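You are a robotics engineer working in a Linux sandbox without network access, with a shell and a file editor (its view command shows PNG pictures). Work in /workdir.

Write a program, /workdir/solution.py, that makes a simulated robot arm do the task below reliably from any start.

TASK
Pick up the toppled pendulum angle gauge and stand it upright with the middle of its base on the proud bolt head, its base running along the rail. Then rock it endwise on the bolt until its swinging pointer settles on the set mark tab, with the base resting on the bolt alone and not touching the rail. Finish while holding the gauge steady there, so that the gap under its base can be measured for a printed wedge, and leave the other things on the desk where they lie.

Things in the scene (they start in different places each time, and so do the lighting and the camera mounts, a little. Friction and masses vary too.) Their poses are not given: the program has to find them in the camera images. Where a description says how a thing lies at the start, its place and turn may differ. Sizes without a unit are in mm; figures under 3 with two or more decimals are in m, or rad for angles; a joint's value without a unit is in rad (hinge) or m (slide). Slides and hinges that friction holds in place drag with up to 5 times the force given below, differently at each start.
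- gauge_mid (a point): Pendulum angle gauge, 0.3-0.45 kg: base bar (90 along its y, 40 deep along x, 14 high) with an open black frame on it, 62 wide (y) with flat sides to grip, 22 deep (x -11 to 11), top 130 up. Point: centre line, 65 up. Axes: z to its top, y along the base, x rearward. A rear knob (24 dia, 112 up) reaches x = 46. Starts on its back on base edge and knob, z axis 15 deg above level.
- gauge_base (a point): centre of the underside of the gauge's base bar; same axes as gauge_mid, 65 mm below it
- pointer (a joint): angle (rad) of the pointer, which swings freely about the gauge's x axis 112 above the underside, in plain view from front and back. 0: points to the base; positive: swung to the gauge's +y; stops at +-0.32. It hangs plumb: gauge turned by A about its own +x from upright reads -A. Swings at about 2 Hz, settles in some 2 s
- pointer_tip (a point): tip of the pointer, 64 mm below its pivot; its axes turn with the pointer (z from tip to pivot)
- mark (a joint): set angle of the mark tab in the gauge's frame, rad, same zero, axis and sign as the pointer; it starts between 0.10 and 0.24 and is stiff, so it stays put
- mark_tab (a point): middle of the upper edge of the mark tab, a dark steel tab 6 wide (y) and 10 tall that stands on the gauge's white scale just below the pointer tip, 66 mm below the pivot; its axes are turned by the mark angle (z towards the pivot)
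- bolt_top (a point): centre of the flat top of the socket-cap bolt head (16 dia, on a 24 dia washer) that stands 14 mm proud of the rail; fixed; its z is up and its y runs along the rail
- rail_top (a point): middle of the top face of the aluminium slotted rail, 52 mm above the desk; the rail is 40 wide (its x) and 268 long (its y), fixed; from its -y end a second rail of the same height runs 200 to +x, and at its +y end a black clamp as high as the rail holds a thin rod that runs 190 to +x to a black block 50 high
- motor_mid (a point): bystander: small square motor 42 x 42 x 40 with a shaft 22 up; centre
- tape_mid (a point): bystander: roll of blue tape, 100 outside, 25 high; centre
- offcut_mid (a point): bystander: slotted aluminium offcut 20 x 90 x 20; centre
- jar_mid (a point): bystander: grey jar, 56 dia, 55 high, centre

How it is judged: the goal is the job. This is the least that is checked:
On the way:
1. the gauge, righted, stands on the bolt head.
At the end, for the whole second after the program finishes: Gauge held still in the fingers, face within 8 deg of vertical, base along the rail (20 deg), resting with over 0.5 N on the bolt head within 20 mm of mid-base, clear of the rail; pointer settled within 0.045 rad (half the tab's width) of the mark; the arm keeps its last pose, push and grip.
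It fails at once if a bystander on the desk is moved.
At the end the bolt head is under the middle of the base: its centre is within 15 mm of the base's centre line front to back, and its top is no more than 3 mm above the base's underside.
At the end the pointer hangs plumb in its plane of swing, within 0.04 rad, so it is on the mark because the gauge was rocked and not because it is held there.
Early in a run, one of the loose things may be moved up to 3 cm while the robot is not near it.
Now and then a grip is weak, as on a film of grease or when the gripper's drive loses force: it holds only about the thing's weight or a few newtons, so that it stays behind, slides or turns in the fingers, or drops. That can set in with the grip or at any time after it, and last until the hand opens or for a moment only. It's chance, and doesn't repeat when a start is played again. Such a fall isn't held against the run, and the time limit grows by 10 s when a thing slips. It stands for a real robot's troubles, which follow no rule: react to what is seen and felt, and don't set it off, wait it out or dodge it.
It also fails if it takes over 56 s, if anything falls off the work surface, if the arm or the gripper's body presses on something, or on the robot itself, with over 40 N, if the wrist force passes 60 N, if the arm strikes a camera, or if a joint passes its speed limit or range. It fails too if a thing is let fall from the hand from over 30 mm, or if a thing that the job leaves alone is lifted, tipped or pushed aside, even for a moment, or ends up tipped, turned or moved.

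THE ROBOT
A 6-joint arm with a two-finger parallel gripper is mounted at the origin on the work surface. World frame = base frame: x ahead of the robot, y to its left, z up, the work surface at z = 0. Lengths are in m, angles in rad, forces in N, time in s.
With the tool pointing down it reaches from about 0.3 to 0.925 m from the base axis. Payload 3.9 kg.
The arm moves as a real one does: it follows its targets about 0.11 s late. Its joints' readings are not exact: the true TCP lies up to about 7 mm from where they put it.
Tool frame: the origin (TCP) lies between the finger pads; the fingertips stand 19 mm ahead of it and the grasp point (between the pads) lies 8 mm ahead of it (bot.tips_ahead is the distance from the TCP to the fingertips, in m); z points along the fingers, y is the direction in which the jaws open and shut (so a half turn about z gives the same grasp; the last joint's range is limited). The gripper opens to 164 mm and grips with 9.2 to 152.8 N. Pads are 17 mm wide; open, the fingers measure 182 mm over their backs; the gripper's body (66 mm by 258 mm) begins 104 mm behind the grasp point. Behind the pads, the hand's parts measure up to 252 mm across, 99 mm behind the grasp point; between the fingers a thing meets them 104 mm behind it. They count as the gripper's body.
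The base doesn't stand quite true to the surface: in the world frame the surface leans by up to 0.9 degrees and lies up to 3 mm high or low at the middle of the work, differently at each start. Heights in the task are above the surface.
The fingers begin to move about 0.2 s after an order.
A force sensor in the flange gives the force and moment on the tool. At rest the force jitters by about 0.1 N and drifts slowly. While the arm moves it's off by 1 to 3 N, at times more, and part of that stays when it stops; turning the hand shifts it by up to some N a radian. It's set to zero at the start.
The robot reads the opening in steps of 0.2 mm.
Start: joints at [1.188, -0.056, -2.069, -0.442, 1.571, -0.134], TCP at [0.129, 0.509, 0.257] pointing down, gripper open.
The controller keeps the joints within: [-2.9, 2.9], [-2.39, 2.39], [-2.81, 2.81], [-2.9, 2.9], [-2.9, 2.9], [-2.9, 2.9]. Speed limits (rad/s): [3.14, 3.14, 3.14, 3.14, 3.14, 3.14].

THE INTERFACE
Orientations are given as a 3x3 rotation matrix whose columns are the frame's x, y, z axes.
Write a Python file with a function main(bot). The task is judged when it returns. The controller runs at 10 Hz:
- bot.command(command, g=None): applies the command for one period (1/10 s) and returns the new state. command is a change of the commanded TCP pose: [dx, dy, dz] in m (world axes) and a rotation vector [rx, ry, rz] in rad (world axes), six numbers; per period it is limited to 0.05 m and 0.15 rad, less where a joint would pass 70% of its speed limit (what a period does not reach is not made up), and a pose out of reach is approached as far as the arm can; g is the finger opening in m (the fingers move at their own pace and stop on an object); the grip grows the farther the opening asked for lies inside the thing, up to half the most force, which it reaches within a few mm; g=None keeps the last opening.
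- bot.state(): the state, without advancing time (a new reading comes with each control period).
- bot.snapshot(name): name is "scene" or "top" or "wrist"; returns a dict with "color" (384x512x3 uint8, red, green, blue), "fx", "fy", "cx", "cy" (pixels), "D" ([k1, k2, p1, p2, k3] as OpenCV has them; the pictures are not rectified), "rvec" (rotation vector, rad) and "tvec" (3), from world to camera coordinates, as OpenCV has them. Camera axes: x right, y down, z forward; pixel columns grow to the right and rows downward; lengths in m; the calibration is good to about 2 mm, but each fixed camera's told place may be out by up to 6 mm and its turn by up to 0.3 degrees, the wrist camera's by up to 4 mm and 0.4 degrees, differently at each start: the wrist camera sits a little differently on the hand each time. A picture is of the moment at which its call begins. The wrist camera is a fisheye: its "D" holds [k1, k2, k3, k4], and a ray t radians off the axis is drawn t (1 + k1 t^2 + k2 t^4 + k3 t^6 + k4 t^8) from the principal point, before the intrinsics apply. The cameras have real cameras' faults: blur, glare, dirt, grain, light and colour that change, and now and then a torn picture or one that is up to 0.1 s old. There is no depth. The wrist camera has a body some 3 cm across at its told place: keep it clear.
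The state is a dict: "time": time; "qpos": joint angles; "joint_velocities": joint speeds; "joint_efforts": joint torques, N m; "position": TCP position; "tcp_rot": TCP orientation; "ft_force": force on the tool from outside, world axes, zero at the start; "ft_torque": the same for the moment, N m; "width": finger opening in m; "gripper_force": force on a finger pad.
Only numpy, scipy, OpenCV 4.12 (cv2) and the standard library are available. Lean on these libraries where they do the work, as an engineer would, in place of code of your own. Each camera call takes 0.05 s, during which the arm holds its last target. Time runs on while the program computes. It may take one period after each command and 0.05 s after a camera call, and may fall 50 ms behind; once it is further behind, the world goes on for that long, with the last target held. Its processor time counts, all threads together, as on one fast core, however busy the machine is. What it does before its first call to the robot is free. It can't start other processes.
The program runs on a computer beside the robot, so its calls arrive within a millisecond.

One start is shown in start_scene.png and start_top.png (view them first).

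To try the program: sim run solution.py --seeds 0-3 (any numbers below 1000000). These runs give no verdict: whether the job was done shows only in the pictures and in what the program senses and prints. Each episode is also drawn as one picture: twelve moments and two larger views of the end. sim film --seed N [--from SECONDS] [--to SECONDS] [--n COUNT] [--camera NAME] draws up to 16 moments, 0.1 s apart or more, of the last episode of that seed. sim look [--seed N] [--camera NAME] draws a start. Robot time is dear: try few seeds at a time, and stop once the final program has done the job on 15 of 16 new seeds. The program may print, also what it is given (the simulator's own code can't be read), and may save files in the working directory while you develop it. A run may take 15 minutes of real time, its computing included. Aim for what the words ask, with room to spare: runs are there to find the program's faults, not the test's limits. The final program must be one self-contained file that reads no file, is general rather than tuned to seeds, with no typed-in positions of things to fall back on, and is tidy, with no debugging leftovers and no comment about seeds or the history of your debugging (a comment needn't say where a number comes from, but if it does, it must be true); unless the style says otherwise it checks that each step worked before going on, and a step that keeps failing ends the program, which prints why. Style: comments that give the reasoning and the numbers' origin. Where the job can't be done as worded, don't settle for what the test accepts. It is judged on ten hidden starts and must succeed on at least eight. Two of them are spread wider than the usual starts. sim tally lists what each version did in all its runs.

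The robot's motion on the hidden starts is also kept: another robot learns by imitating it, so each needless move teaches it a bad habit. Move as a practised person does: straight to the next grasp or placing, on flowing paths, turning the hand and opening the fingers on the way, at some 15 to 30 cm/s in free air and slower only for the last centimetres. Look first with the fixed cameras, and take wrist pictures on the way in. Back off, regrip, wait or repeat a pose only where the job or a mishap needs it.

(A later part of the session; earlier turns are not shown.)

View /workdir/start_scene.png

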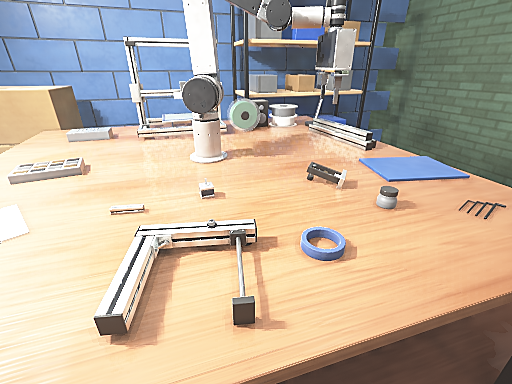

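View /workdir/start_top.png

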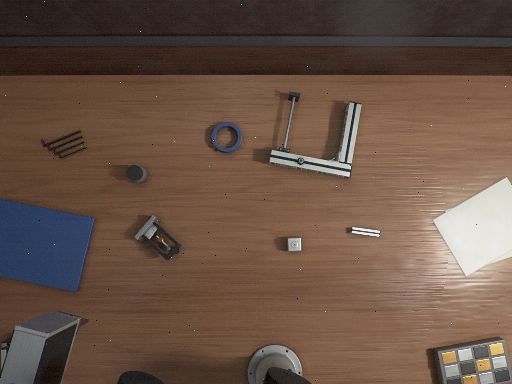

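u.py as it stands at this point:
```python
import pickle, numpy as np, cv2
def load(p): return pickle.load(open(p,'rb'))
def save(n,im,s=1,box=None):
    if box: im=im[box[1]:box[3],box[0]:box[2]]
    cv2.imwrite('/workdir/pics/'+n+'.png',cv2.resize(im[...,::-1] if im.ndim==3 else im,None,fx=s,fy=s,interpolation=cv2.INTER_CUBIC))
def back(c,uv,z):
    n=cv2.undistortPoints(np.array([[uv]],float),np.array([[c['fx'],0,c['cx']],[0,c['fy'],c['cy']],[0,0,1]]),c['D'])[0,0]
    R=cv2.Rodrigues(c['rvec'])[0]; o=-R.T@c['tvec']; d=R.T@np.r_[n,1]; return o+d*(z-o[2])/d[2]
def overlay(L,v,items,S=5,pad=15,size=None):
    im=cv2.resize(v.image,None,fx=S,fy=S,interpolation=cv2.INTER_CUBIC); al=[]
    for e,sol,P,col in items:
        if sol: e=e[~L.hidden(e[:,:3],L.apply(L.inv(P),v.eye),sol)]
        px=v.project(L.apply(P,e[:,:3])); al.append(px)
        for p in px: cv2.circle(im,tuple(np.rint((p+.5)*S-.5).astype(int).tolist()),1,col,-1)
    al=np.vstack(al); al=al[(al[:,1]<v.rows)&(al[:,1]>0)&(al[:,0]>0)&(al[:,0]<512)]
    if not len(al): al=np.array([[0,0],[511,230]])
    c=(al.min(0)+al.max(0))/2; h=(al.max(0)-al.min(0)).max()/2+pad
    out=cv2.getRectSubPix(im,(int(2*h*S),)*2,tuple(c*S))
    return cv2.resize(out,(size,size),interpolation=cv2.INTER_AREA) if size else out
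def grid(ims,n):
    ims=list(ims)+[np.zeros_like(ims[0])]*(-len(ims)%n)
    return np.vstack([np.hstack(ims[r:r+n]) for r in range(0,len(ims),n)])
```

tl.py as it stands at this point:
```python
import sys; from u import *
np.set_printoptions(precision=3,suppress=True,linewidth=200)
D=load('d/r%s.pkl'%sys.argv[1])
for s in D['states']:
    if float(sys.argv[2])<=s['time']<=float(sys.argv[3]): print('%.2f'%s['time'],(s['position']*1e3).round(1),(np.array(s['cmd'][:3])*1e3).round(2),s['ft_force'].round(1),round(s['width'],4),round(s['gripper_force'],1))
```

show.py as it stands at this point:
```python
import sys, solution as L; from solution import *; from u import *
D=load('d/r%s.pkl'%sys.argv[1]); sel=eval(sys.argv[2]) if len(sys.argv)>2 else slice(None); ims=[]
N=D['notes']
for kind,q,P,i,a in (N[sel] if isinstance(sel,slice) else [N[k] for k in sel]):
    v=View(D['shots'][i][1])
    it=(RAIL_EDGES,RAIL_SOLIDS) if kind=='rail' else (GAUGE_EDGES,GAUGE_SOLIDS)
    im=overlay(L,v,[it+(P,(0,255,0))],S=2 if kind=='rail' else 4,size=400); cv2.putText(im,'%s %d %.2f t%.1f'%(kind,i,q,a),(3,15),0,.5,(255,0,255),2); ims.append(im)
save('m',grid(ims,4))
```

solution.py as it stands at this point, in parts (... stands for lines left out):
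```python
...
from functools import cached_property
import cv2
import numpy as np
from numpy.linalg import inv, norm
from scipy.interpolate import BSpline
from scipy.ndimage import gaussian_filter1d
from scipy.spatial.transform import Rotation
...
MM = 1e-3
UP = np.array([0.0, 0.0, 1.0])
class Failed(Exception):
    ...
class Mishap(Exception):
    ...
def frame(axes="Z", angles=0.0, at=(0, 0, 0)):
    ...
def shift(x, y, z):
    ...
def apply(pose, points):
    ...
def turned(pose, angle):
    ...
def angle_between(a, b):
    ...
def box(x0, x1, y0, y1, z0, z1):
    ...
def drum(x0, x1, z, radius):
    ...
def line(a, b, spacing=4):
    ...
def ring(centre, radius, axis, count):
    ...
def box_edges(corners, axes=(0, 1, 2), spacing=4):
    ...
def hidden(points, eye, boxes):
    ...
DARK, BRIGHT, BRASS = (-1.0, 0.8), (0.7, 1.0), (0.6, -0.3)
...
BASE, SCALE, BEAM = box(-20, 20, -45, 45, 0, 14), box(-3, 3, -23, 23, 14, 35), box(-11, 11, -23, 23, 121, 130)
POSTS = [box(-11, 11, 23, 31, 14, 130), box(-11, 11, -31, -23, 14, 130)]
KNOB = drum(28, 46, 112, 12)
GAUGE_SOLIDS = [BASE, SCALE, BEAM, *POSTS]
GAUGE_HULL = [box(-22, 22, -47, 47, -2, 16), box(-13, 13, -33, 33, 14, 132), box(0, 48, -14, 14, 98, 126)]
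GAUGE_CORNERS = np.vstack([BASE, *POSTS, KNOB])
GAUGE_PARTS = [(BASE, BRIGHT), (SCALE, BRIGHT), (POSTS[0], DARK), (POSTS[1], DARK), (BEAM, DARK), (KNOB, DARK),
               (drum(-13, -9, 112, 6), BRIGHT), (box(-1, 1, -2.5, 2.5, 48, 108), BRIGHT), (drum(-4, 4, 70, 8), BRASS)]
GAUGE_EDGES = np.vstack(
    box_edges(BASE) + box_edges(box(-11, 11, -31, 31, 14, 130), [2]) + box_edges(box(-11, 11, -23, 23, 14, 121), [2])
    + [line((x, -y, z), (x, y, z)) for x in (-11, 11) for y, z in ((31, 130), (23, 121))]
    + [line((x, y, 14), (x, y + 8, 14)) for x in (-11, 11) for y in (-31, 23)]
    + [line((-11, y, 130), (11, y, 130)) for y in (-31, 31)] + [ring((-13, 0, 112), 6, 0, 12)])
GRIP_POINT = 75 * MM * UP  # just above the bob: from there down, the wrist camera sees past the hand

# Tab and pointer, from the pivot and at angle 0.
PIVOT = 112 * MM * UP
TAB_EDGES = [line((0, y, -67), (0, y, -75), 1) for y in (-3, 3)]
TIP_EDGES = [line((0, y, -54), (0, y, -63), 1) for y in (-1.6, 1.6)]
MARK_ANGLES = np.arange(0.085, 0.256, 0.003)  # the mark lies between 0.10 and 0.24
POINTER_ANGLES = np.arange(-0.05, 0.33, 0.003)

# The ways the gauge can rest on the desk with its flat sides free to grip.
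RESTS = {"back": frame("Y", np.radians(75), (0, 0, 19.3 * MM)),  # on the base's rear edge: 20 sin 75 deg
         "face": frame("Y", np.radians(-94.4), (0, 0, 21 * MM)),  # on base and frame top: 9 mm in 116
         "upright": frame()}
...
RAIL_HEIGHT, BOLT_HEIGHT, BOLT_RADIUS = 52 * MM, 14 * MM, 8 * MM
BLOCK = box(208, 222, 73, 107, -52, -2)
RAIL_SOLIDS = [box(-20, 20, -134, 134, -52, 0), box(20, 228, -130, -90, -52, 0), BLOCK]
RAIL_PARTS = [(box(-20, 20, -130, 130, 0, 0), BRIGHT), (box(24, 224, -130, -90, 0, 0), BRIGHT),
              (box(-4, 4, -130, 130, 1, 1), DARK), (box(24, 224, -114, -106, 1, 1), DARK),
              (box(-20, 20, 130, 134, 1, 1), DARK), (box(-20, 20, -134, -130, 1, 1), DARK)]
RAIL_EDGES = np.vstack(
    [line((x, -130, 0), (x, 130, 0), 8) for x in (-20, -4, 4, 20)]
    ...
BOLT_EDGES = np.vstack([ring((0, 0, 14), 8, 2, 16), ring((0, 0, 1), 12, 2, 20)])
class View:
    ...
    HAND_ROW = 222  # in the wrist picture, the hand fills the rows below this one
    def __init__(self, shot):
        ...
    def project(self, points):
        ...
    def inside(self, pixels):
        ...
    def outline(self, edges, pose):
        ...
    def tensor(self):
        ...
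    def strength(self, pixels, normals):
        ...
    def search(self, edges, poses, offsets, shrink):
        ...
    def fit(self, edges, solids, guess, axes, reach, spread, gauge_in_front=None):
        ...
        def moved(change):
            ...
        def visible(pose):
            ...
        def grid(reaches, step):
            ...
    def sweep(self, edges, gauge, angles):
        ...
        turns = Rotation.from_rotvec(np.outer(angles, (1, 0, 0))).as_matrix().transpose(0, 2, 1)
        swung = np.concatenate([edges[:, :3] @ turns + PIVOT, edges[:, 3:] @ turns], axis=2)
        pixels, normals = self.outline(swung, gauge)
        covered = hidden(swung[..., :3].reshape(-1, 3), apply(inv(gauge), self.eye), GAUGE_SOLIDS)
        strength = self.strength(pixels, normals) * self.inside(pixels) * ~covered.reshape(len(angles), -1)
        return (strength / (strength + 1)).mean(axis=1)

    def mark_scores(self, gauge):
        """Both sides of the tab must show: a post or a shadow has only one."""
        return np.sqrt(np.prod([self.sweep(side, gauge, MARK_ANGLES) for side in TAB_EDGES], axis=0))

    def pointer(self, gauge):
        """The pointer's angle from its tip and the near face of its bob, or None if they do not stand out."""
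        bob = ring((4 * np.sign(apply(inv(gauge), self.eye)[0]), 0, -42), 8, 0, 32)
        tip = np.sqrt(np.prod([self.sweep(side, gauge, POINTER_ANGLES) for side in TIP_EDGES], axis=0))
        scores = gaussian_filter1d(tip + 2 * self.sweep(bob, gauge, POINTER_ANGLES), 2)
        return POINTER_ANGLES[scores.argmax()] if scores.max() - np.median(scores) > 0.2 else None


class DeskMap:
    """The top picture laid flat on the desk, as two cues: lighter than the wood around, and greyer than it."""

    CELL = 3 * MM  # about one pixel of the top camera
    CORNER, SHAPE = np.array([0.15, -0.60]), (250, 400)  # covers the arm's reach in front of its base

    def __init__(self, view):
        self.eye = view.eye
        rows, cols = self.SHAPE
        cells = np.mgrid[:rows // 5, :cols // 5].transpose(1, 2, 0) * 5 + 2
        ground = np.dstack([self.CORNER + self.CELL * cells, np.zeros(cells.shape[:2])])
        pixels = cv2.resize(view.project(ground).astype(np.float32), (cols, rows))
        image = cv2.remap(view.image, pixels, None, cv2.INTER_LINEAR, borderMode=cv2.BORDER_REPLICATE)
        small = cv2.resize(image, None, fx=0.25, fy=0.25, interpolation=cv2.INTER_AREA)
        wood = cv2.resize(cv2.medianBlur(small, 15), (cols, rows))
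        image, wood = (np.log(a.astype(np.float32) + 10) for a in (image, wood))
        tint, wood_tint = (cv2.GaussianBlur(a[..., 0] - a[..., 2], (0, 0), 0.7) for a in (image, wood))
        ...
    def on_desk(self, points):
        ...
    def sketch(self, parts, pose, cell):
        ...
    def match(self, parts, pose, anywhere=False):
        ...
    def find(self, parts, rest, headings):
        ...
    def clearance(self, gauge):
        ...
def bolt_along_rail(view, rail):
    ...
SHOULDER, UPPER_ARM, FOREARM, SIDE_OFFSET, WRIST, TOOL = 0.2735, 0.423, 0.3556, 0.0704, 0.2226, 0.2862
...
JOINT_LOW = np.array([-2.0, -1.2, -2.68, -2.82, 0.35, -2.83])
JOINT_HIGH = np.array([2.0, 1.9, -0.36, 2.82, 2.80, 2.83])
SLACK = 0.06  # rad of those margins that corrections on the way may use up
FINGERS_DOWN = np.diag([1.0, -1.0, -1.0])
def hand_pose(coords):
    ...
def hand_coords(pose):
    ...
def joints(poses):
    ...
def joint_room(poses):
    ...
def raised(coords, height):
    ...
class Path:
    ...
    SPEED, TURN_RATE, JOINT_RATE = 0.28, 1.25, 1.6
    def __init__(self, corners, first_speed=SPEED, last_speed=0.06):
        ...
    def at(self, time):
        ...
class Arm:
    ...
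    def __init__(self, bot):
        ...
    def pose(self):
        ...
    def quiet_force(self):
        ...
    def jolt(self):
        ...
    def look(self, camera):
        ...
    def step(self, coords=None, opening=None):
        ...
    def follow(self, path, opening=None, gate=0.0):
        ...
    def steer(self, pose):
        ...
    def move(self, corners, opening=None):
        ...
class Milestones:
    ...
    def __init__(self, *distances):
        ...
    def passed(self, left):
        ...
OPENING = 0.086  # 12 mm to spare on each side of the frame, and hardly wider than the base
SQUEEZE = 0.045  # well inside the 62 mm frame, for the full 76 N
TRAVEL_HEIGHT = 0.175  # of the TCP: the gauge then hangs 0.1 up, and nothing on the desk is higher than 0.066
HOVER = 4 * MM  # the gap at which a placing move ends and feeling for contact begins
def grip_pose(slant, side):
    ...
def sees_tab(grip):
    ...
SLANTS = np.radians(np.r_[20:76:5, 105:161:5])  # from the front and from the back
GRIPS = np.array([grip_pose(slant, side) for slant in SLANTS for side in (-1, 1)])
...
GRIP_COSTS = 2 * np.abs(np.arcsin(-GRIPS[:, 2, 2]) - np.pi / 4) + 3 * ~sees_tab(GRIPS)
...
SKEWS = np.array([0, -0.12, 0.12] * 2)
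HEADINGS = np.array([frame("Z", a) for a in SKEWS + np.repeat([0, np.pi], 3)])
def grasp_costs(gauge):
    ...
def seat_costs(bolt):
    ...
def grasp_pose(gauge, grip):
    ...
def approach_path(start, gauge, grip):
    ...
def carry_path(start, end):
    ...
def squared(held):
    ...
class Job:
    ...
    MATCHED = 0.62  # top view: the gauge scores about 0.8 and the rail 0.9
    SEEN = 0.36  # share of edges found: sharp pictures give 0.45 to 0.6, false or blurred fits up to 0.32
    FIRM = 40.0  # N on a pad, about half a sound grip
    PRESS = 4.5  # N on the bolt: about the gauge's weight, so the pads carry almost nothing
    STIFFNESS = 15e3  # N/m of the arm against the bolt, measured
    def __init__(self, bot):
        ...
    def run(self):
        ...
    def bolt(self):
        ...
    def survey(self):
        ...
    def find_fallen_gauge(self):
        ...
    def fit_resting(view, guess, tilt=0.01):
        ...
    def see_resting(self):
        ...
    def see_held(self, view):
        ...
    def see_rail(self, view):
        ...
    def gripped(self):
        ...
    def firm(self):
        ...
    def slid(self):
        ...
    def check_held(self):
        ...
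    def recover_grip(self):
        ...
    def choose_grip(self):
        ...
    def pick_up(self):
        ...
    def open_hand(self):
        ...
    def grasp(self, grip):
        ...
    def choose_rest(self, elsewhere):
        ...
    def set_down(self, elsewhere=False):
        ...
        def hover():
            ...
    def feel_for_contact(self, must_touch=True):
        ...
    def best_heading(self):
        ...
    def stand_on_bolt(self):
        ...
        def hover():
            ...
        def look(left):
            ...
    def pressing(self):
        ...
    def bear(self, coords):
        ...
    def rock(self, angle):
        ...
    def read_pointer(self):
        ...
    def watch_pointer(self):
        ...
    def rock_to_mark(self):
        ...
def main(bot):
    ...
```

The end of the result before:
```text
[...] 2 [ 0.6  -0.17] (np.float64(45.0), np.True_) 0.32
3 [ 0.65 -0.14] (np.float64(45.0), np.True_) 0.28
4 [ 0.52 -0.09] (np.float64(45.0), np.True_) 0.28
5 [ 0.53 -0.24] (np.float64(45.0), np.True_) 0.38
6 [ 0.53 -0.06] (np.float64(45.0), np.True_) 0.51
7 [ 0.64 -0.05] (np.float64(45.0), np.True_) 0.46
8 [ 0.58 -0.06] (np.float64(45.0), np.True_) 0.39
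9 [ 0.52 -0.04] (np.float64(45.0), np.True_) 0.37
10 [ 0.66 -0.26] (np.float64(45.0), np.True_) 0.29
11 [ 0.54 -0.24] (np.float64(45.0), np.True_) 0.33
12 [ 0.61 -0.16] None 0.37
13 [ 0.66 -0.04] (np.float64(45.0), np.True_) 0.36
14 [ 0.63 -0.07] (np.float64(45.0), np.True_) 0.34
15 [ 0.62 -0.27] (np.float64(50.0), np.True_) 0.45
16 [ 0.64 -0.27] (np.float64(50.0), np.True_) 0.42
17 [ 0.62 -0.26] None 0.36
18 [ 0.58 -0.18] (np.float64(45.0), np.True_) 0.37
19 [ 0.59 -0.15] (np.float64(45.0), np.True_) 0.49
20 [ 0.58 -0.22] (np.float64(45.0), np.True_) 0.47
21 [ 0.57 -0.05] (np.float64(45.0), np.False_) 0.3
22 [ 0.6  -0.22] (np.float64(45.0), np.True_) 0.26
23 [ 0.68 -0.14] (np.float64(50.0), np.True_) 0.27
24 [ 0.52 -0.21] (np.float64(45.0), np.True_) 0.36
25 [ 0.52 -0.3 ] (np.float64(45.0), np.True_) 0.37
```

```bash
cd /workdir; cat solution.py dbg.py > dev.py; sim run dev.py --seeds 6,12,21
```

```text
seed 6: ran (15.08 s, 0.33 s of it while the program computed)
  peaks (forces smoothed over 0.04 s; joint_speed as a share of its limit): {'wrist_N': 9.48, 'joint_speed': 0.42}
  printed:
    done: mark 0.124 rad, pointer 0.118 rad, 3.3 N on the bolt, bolt at (1.1, 0.1) mm from mid-base
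    log 3 0.0 grasp slant 45 low 1 | 4.9 stand_on_bolt  | 9.0 feel_for_contact  | 10.3 rock 0.124, contact dz -0.4 | 11.5 watch_pointer  | 12.0 rock -0.020, contact dz 1.0 | 12.6 watch_pointer 
    q r55 g35 g41 g46 g52 g46 g56 g55 r28 g51 r36 g51 r53 g55 r54 g54 g54 g54 g54 g53 g53 g53 g54
    marks 0.232(13) 0.226(12) 0.130(10) 0.241(18) 0.118(73) 0.121(57) 0.121(70) 0.121(62) 0.121(69)
    ptr 0.145 0.145 0.142 0.145 0.118 0.118 0.118 0.118
seed 12: ran (12.32 s, 0.22 s of it while the program computed)
  peaks (forces smoothed over 0.04 s; joint_speed as a share of its limit): {'wrist_N': 11.48, 'joint_speed': 0.45}
  printed:
    no single grip reaches both gauge and bolt: moving the gauge on the desk first
    no single grip reaches both gauge and bolt: moving the gauge on the desk first
    stopped: the gauge lies where the hand cannot get a useful grip on it
    log 4 0.0 grasp slant 25 low 1 | 4.1 set_down  | 6.6 feel_for_contact  | 7.8 grasp slant 25 low 1 | 8.5 set_down  | 10.6 feel_for_contact 
    q r54 g25 g45 g43 g53 g64 g65 g62 g58 g54 g33 g64 g64 g58 g59
    marks 0.193(44) 0.199(41) 0.193(51) 0.190(55)
    ptr 
seed 21: ran (13.7 s, 0.35 s of it while the program computed)
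  peaks (forces smoothed over 0.04 s; joint_speed as a share of its limit): {'wrist_N': 6.77, 'joint_speed': 0.6}
  printed:
    done: mark 0.253 rad, pointer 0.248 rad, 4.1 N on the bolt, bolt at (-0.3, -0.5) mm from mid-base
    log 2 0.0 grasp slant 50 low 0 | 4.6 stand_on_bolt  | 8.1 feel_for_contact  | 9.5 rock 0.253, contact dz 0.0 | 10.7 watch_pointer 
    q r54 g22 g42 g49 g50 g56 g57 g62 r31 g66 r43 g64 r65 g61 r64 g39 g39 g39 g39
    marks 0.253(34) 0.085(17) 0.253(12)
    ptr 0.247 0.247 0.250 0.247
seed 6 drawn, picture: /workdir/pics/film_9_6.png
seed 12 drawn, picture: /workdir/pics/film_9_12.png
seed 21 drawn, picture: /workdir/pics/film_9_21.png
3 run
```

```bash
cd /workdir; cat > tabs.py <<'E'
import sys; from solution import *; from u import *
ims=[]
for spec in sys.argv[1:]:
  r,kind,sel=spec.split(':',2); D=load('d/r%s.pkl'%r)
  for t,sc,i,P in D[kind][eval('np.s_['+sel+']')]:
    v=View(D['shots'][i][1])
    Y,Z=np.meshgrid(np.arange(30,-30,-.2),np.arange(85,25,-.2))
    px=v.project(apply(P,np.dstack([0*Y,Y,Z])*MM)).astype(np.float32)
    im=cv2.remap(v.image,px,None,cv2.INTER_CUBIC); im=(255*(im/255)**.6).astype(np.uint8)
    if kind=='marks': sc=v.mark_scores(P); a=MARK_ANGLES[sc.argmax()]; txt='%s %.3f (%.2f)'%(r,a,sc.max())
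    else: a=v.pointer(P); txt='%s p %s'%(r,a and round(a,3))
    if a is not None:
        for rr in (30,42,64,80): cv2.circle(im,(int((30-rr*np.sin(a))*5),int((85-112+rr*np.cos(a))*5)),2,(0,255,0),-1)
    cv2.putText(im,txt,(3,15),0,.5,(255,0,255),2); ims.append(im)
save('m',grid(ims,6))
E
python3 tabs.py 3:marks:0:6 2:marks:: 2:ptr:0:3 4:marks::
```

View /workdir/pics/m.png

View /workdir/pics/film_9_21.png

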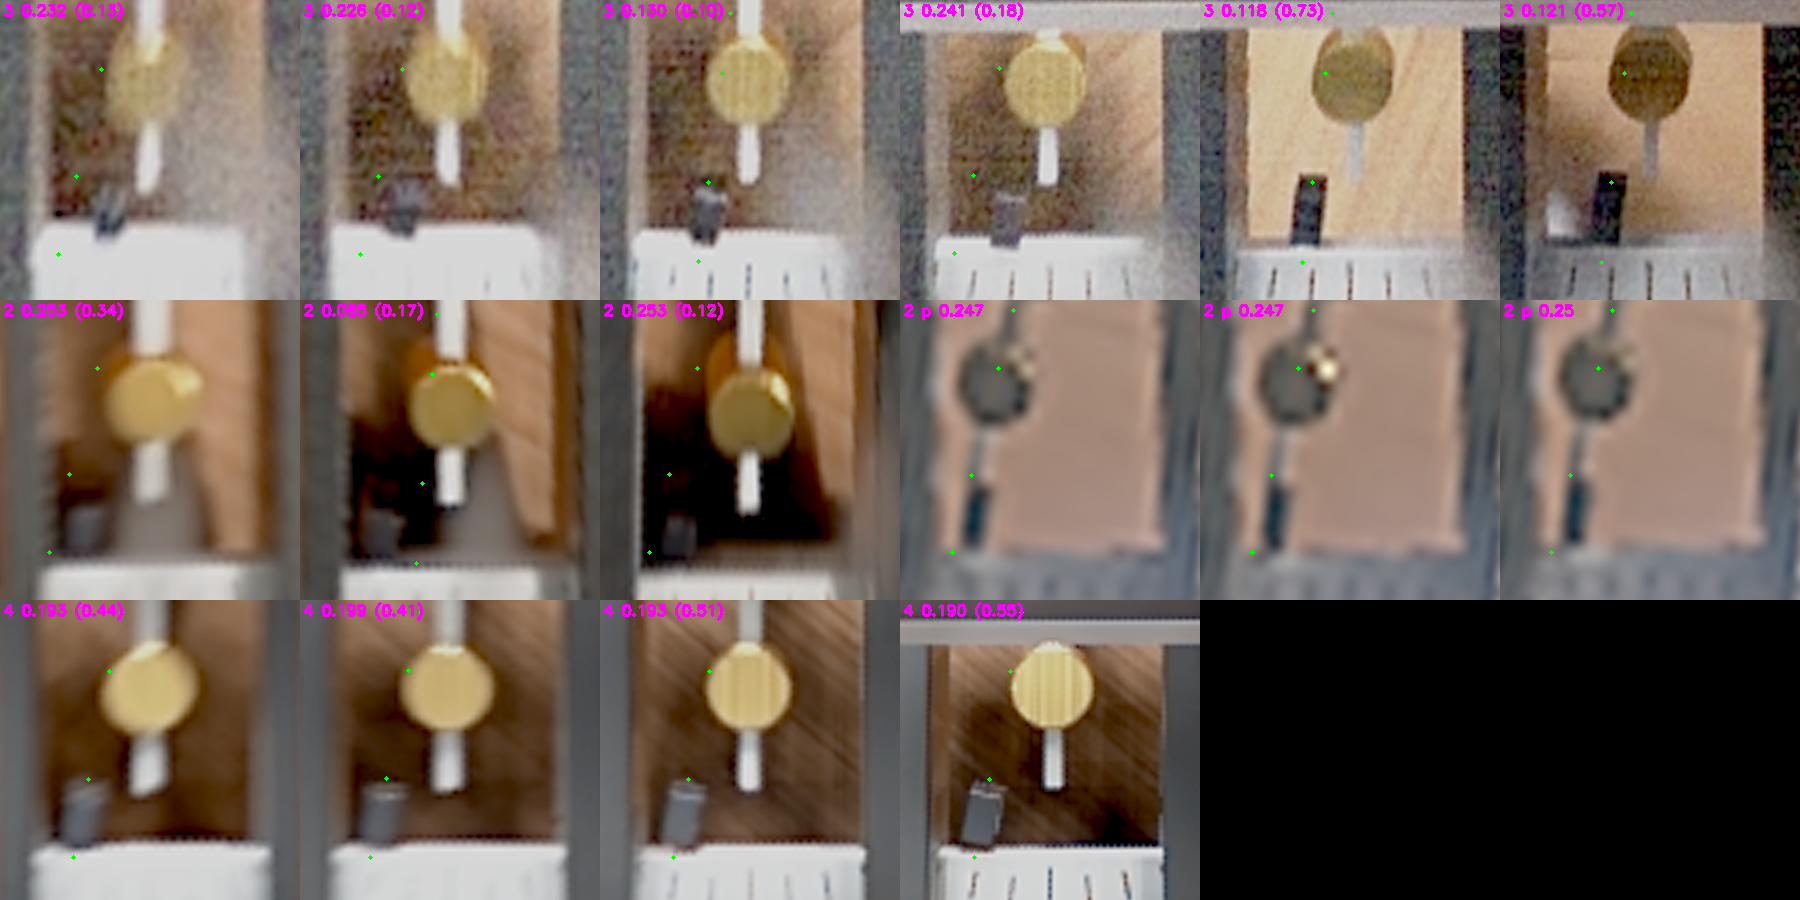

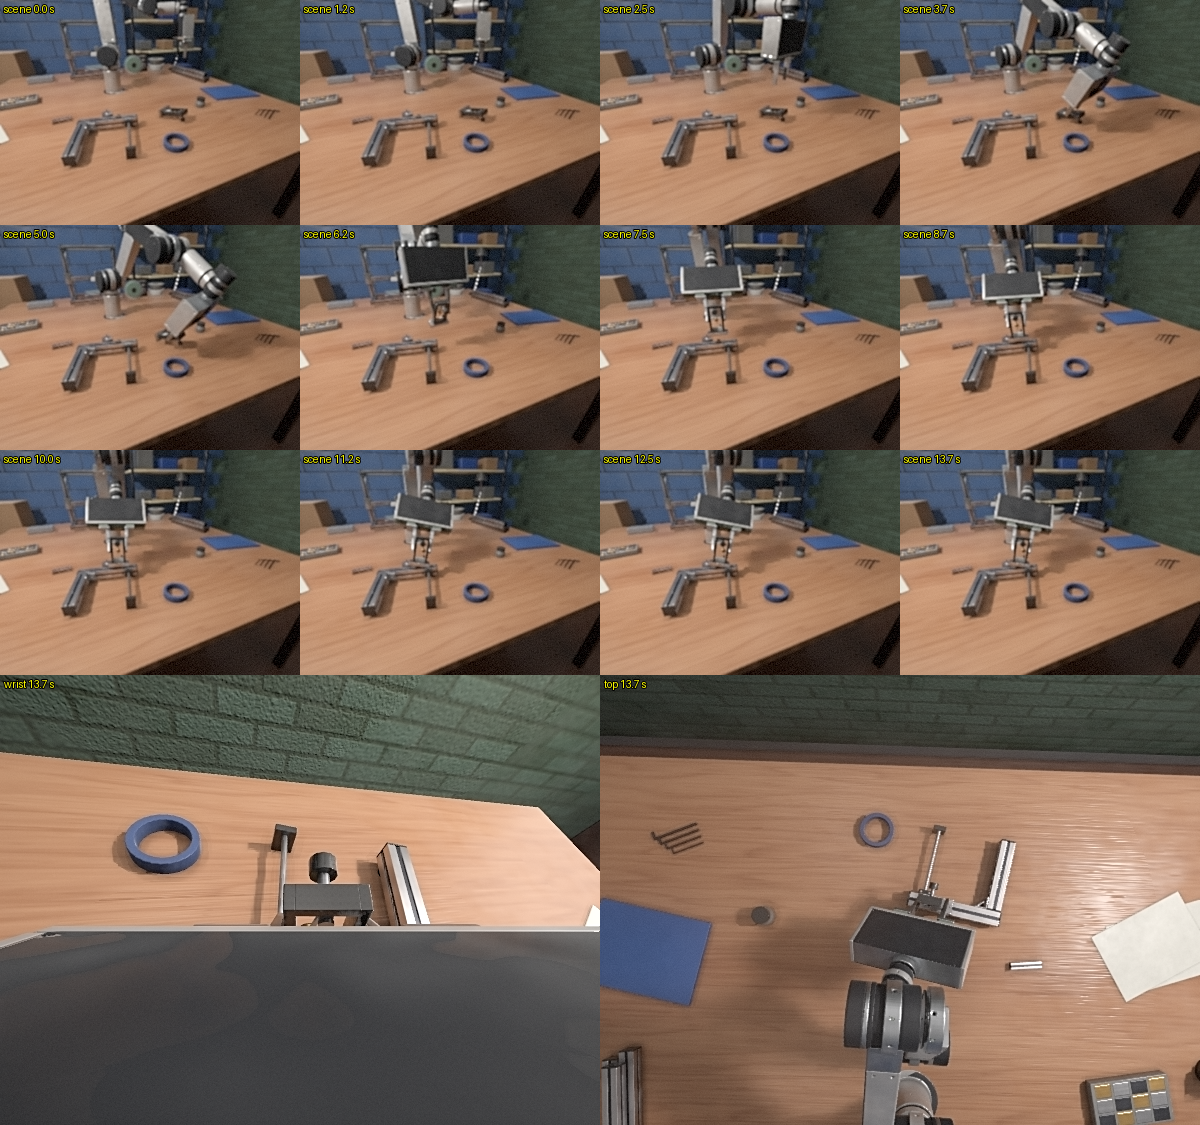

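```bash
cd /workdir; python3 - <<'E'
s=open('solution.py').read()
a=s.index('    def mark_scores(self'); b=s.index('    def pointer(self')
s=s[:a]+'''    def mark_scores(self, gauge):
        """The score (0 to 1) of each of MARK_ANGLES: how a tab-sized patch differs from its left, right and top.

        All three must differ, since the gap between tab and post also differs from its two sides. Colours are
        compared as logarithms, because the tab often lies in deep shadow.
        """
        eye = apply(inv(gauge), self.eye) - PIVOT + 70 * MM * UP
        top = 64 - 2.5 * abs(eye[2] / eye[0])  # seen at a slant, the tab's thickness adds to its height
        c, s = np.cos(MARK_ANGLES)[:, None], np.sin(MARK_ANGLES)[:, None]

        def colour(y0, y1, r0, r1):
            y, r = (MM * a.ravel() for a in np.meshgrid(np.linspace(y0, y1, 4), np.linspace(r0, r1, 6)))
            points = PIVOT + np.stack(np.broadcast_arrays(0, c * y + s * r, s * y - c * r), axis=-1)
            pixels = self.project(apply(gauge, points)).astype(np.float32)
            return np.log(cv2.remap(self.image, pixels, None, cv2.INTER_LINEAR).mean(axis=1) + 15)

        if not self.inside(self.project(apply(gauge, PIVOT - MM * np.outer((top - 4, 76), UP)))).all():
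            return np.zeros(len(MARK_ANGLES))
        tab = colour(-2.6, 2.6, 67, 73)
        around = colour(-5.4, -3.4, 67, 73), colour(3.4, 5.4, 67, 73), colour(-2, 2, top - 4, top)
        contrast = np.prod(norm(np.array(around) - tab, axis=2), axis=0) ** (1 / 3)
        return contrast / (contrast + 1)

'''+s[b:]
s=s.replace("TAB_EDGES = [line((0, y, -67), (0, y, -75), 1) for y in (-3, 3)]\n","").replace("# Tab and pointer, from","# The pointer, from")
open('solution.py','w').write(s)
E
cat > t5.py <<'E'
import sys; from solution import *; from u import *
for r in sys.argv[1:]:
    D=load('d/r%s.pkl'%r); o=[]; tot=0
    for kind,q,P,i,a in D['notes']:
        if kind!='rail' and q>.33:
            v=View(D['shots'][i][1]); sc=v.mark_scores(P)
            if sc.max()>0: o.append('%s%.3f(%.0f/%.0f)'%('' if v.on_wrist else 'S',MARK_ANGLES[sc.argmax()],100*sc.max(),100*np.median(sc)))
    print(r,' '.join(o[:13]))
E
python3 t5.py 0 1 2 3 4
cat > t6.py <<'E'
from solution import *; from u import load
np.set_printoptions(precision=2,suppress=True,linewidth=200)
D=load('d/r4.pkl'); st=D['states'][0]
class B:
    def state(s): return st
    def snapshot(s,n): return D['shots'][0][1]
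j=Job(B()); j.survey()
for G in (j.gauge,D['notes'][-1][2]):
  print(G[:3,3],j.bolt[:3,3]); g=grasp_costs(G); s=seat_costs(j.bolt).min(0)
  for k in range(24):
    ap=approach_path(j.home,G,GRIPS[k]); h=seat_costs(j.bolt)[:,k].argmin(); c=carry_path(ap.points[-1],hand_coords(j.bolt@HEADINGS[h]@GRIPS[k]))
    if k%2==0 and k<14: print(np.degrees(SLANTS[k//2]).round(),g[k].round(1),s[k].round(1),joints(G@GRIPS[k]),joint_room(G@GRIPS[k]).round(2),joint_room(hand_pose(ap.points)).min().round(2),joint_room(hand_pose(c.points)).min().round(2),joints(j.bolt@HEADINGS[3]@GRIPS[k]))
E
python3 t6.py
```

```text
0 0.250(48/39) 0.253(48/35) 0.253(47/35)
1 0.136(65/53) 0.130(67/53) 0.133(70/56) 0.148(32/24) 0.139(73/53) 0.139(74/51) 0.139(72/52) 0.136(72/53) 0.136(71/52) 0.139(74/51)
2 0.241(44/31) 0.085(42/32) 0.091(40/19) S0.211(50/29) S0.211(49/28) S0.211(48/28) S0.208(49/27)
3 0.085(32/23) 0.241(35/26) 0.109(36/28) 0.253(32/24) 0.109(36/28) 0.121(69/44) 0.127(62/47) 0.124(69/43) 0.124(58/39) 0.124(62/29) 0.124(69/43) 0.124(68/44) 0.124(68/44)
4 0.193(55/44) 0.196(53/41) 0.193(56/40) 0.193(53/36) 0.193(53/37) 0.193(51/33) 0.190(43/27) 0.187(59/43) 0.253(39/29) 0.199(66/41) 0.199(63/39) 0.199(62/39) 0.199(51/33)
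[0.53 0.21 0.02] [ 0.6  -0.14  0.07]
20.0 0.9 inf [ 0.17  0.41 -2.51 -1.42  1.61 -0.5 ] 0.17 0.17 -0.46 [-0.29  1.36 -0.    1.43  1.45 -0.04]
25.0 0.8 inf [ 0.14  0.48 -2.58 -1.63  1.66 -0.52] 0.1 0.1 -0.35 [-0.29  1.33 -0.    1.37  1.45 -0.06]
30.0 0.9 inf [ 0.11  0.58 -2.64 -1.87  1.71 -0.54] 0.04 0.03 -0.24 [-0.3   1.3  -0.    1.31  1.46 -0.07]
35.0 inf 0.6 [ 0.08  0.71 -2.69 -2.12  1.76 -0.56] -0.01 -0.06 -0.06 [-0.3   1.06 -0.48  0.99  1.46 -0.08]
40.0 inf 0.0 [ 0.05  0.87 -2.72 -2.38  1.82 -0.58] -0.04 -0.15 -0.06 [-0.3   0.93 -0.72  0.79  1.47 -0.09]
45.0 inf 0.0 [ 0.01  1.04 -2.74 -2.63  1.88 -0.59] -0.06 -0.26 -0.1 [-0.3   0.82 -0.9   0.63  1.47 -0.1 ]
50.0 inf 0.0 [-0.03  1.21 -2.73 -2.86  1.95 -0.6 ] -0.05 -0.41 -0.14 [-0.31  0.73 -1.06  0.47  1.48 -0.11]
[0.53 0.21 0.01] [ 0.6  -0.14  0.07]
20.0 0.9 inf [ 0.24  0.33 -2.24 -0.85  1.5  -0.42] 0.44 0.44 -0.46 [-0.29  1.36 -0.    1.43  1.45 -0.04]
25.0 0.7 inf [ 0.22  0.33 -2.32 -1.01  1.54 -0.44] 0.36 0.36 -0.35 [-0.29  1.33 -0.    1.37  1.45 -0.06]
30.0 0.5 inf [ 0.2   0.35 -2.4  -1.19  1.57 -0.46] 0.28 0.28 -0.24 [-0.3   1.3  -0.    1.31  1.46 -0.07]
35.0 0.3 0.6 [ 0.18  0.38 -2.48 -1.37  1.61 -0.49] 0.2 0.2 -0.06 [-0.3   1.06 -0.48  0.99  1.46 -0.08]
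40.0 0.2 0.0 [ 0.15  0.44 -2.55 -1.58  1.66 -0.51] 0.13 0.13 0.13 [-0.3   0.93 -0.72  0.79  1.47 -0.09]
45.0 0.3 0.0 [ 0.12  0.53 -2.62 -1.81  1.71 -0.53] 0.06 0.05 0.06 [-0.3   0.82 -0.9   0.63  1.47 -0.1 ]
50.0 0.7 0.0 [ 0.09  0.65 -2.67 -2.05  1.76 -0.55] 0.01 -0.03 0.01 [-0.31  0.73 -1.06  0.47  1.48 -0.11]
```

```bash
cd /workdir; python3 -c "
from solution import *; from u import *
for n in load('d/r4.pkl')['notes']: print(n[0],round(n[1],2),round(n[4],1),(n[2][:3,3]*1e3).round(1),Rotation.from_matrix(n[2][:3,:3]).as_euler('ZYX').round(3))"; python3 tl.py 4 5.5 12; python3 show.py 4 'slice(3,15)'
```

View /workdir/pics/film_9_12.png

```text
rail 0.54 0 [ 602.3 -119.9   52. ] [-0.164 -0.     0.   ]
gauge 0.25 2.1 [529.7 197.6  17.8] [-2.484  1.31  -0.003]
gauge 0.45 2.3 [511.1 215.1  14.9] [-2.475  1.311  0.   ]
gauge 0.43 2.6 [511.5 215.1  13. ] [-2.471e+00  1.314e+00  1.000e-03]
gauge 0.53 2.8 [511.9 214.5  14. ] [-2.476  1.316 -0.003]
gauge 0.64 5.0 [532.6 216.3 136.8] [-2.474  1.334  0.   ]
gauge 0.65 5.3 [537.6 215.   87.1] [-2.48   1.318 -0.006]
gauge 0.62 5.7 [537.5 214.9  55.7] [-2.48   1.314 -0.005]
gauge 0.58 6.0 [537.3 214.8  35.4] [-2.479  1.313 -0.004]
gauge 0.54 7.9 [537.  214.2  15.6] [-2.484  1.312 -0.006]
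gauge 0.33 9.4 [537.4 213.5 130.6] [-2.479e+00  1.316e+00 -2.000e-03]
gauge 0.64 9.4 [526.2 205.6  95.7] [-2.477e+00  9.050e-01  2.000e-03]
gauge 0.64 9.8 [526.2 206.5  51.2] [-2.478  0.937  0.   ]
gauge 0.58 10.0 [527.9 207.7  32.9] [-2.478e+00  9.770e-01  1.000e-03]
gauge 0.59 10.5 [530.4 209.6  12.4] [-2.479e+00  1.053e+00 -1.000e-03]
5.57 [479.7 169.2  92.1] [ 0.   -0.   -8.88] [-0.3  1.2 -3.1] 0.0616 76.4
5.67 [479.6 169.2  83.3] [ 0.    0.   -7.57] [-0.3  0.5 -4.5] 0.0616 76.4
5.82 [479.4 169.2  74.6] [ 0.03 -0.03 -6.56] [-0.7  0.8 -2.4] 0.0616 76.4
5.92 [479.5 169.1  69. ] [ 0.    0.   -5.52] [-0.1  0.7 -2.8] 0.0616 76.4
6.02 [479.3 169.1  63.3] [ 0.   0.  -4.7] [-0.3  1.  -3.4] 0.0616 76.4
6.17 [479.1 169.   57.9] [-0.09 -0.03 -3.81] [-0.5  0.8 -2.4] 0.0616 76.4
6.27 [479.1 169.   54.6] [ 0.    0.   -3.43] [-0.5  1.  -3. ] 0.0616 76.4
6.37 [479.  169.   51.3] [ 0.    0.   -2.65] [ 0.   0.4 -3.5] 0.0616 76.4
6.47 [479.  169.   48.6] [-0.    0.   -1.87] [ 0.1  0.9 -3.3] 0.0616 76.4
6.57 [478.9 169.   46.9] [ 0.    0.   -0.41] [-0.6  0.5 -3.5] 0.0616 76.4
6.67 [479.  169.   46.2] [ 0.   0.  -0.5] [-0.1  0.4 -3. ] 0.0616 76.4
6.77 [479.  169.   45.8] [ 0.   0.  -0.5] [-0.1  0.6 -2.6] 0.0616 76.4
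6.87 [479.  169.   45.3] [ 0.   0.  -0.5] [-0.3  0.5 -2.9] 0.0616 76.4
6.97 [479.  169.   44.8] [ 0.   0.  -0.5] [ 0.3  1.  -2.7] 0.0616 76.4
7.07 [479.  169.   44.3] [ 0.   0.  -0.5] [ 0.3  0.9 -2.9] 0.0616 76.4
7.17 [479.  169.   43.8] [ 0.   0.  -0.5] [-0.5  0.7 -2.6] 0.0616 76.4
7.27 [479.2 169.   43.5] [ 0.   0.  -0.5] [-0.9  0.7 -0.4] 0.0616 76.4
7.37 [479.4 169.   43.2] [ 0.   0.  -0.5] [-1.4  0.4  1.9] 0.0616 76.4
7.47 [479.5 169.1  42.9] [0. 0. 0.] [-1.4 -0.1  3.9] 0.0616 76.4
7.57 [479.5 169.1  42.8] [0. 0. 0.] [-0.9 -0.3  4.6] 0.0616 76.4
7.67 [479.2 169.   42.5] [0. 0. 0.] [-0.5  0.6  0.6] 0.0707 0.0
7.77 [479.1 169.   42.4] [0. 0. 0.] [-0.3  0.5  0.5] 0.083 0.0
7.87 [478.8 169.   42. ] [-0.04 -0.06 -0.53] [0.2 1.  0.2] 0.0856 0.0
8.02 [478.5 169.2  41.6] [-0.1  -0.19  1.02] [-0.   0.6 -0.1] 0.0861 0.0
8.12 [478.6 169.   42.4] [0. 0. 0.] [-0.6  0.6  0.5] 0.0861 0.0
8.22 [478.6 168.8  42.5] [0. 0. 0.] [-0.1  0.9 -0.1] 0.0861 0.0
8.32 [478.7 168.8  42.7] [0. 0. 0.] [-0.2  0.7  0.1] 0.0768 0.0
8.42 [478.8 168.7  42.7] [0. 0. 0.] [-0.4  0.7  0.1] 0.0626 0.0
8.52 [478.8 168.7  42.7] [0. 0. 0.] [-0.3  1.  -0.4] 0.0616 76.4
8.62 [478.7 168.7  43. ] [0.   0.   2.72] [-0.1  0.7 -2.8] 0.0616 70.5
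8.72 [478.1 168.6  45.4] [0.   0.   6.47] [ 0.   1.2 -3.7] 0.0616 58.6
8.82 [477.3 168.5  52.3] [-0.   -0.   13.16] [-0.2  1.5 -4. ] 0.0616 58.5
8.92 [477.3 168.5  65.7] [ 0.    0.   21.38] [-0.3  0.5 -4.6] 0.0616 58.5
9.02 [477.3 168.4  86.5] [-0.    0.   27.79] [ 0.2  0.7 -5.4] 0.0614 76.4
9.12 [477.8 168.5 113.4] [ 0.    0.   27.99] [ 0.4  0.2 -4.7] 0.0614 76.4
9.22 [478.1 168.5 141. ] [ 0.01  0.04 25.66] [-0.3  0.5 -3.3] 0.0614 76.4
9.32 [479.3 168.8 161.7] [ 0.03  0.14 -9.79] [0.3 0.5 5.1] 0.0614 76.4
9.42 [479.8 168.8 156.7] [  0.     0.02 -18.59] [-0.5  0.8  0.3] 0.0614 76.4
9.57 [478.6 168.4 136.8] [ -0.17  -0.16 -15.54] [ 0.2  1.3 -1.8] 0.0614 76.4
9.67 [478.9 168.6 123.6] [ -0.17  -0.16 -13.2 ] [ 0.1  1.1 -3.1] 0.0614 76.4
9.77 [478.3 168.4 110.2] [ -0.17  -0.16 -11.22] [-0.2  0.6 -4.2] 0.0614 76.4
9.92 [477.8 168.2  97.3] [-0.17 -0.16 -9.54] [-0.5  0.7 -2.2] 0.0614 76.4
10.02 [478.1 168.2  89.5] [-0.17 -0.16 -8.1 ] [-0.6  0.7 -2.7] 0.0614 76.4
10.17 [477.6 167.8  80.2] [-0.17 -0.16 -6.88] [ 0.2  0.8 -3. ] 0.0614 76.4
10.27 [477.8 167.8  74.6] [-0.17 -0.16 -5.83] [ 0.   1.  -3.3] 0.0614 76.4
10.37 [477.6 167.6  68.7] [-0.17 -0.16 -4.94] [-0.4  0.7 -3.3] 0.0614 76.4
10.47 [477.4 167.4  63.8] [-0.17 -0.16 -4.17] [ 0.1  1.1 -3.2] 0.0614 76.4
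10.62 [477.8 167.5  59.9] [-0.17 -0.17 -3.56] [-1.7  0.2  5.9] 0.0614 76.4
10.72 [478.2 167.7  58.4] [0. 0. 0.] [-3.2 -1.3 10.8] 0.0614 76.4
10.82 [478.3 167.7  58.1] [0. 0. 0.] [-3.1 -1.2 11.8] 0.0614 76.4
10.92 [477.6 167.6  57.1] [0. 0. 0.] [-0.7  0.2  0.1] 0.0707 0.0
11.02 [477.4 167.6  57. ] [0. 0. 0.] [-0.5  0.3  0.4] 0.083 0.0
```

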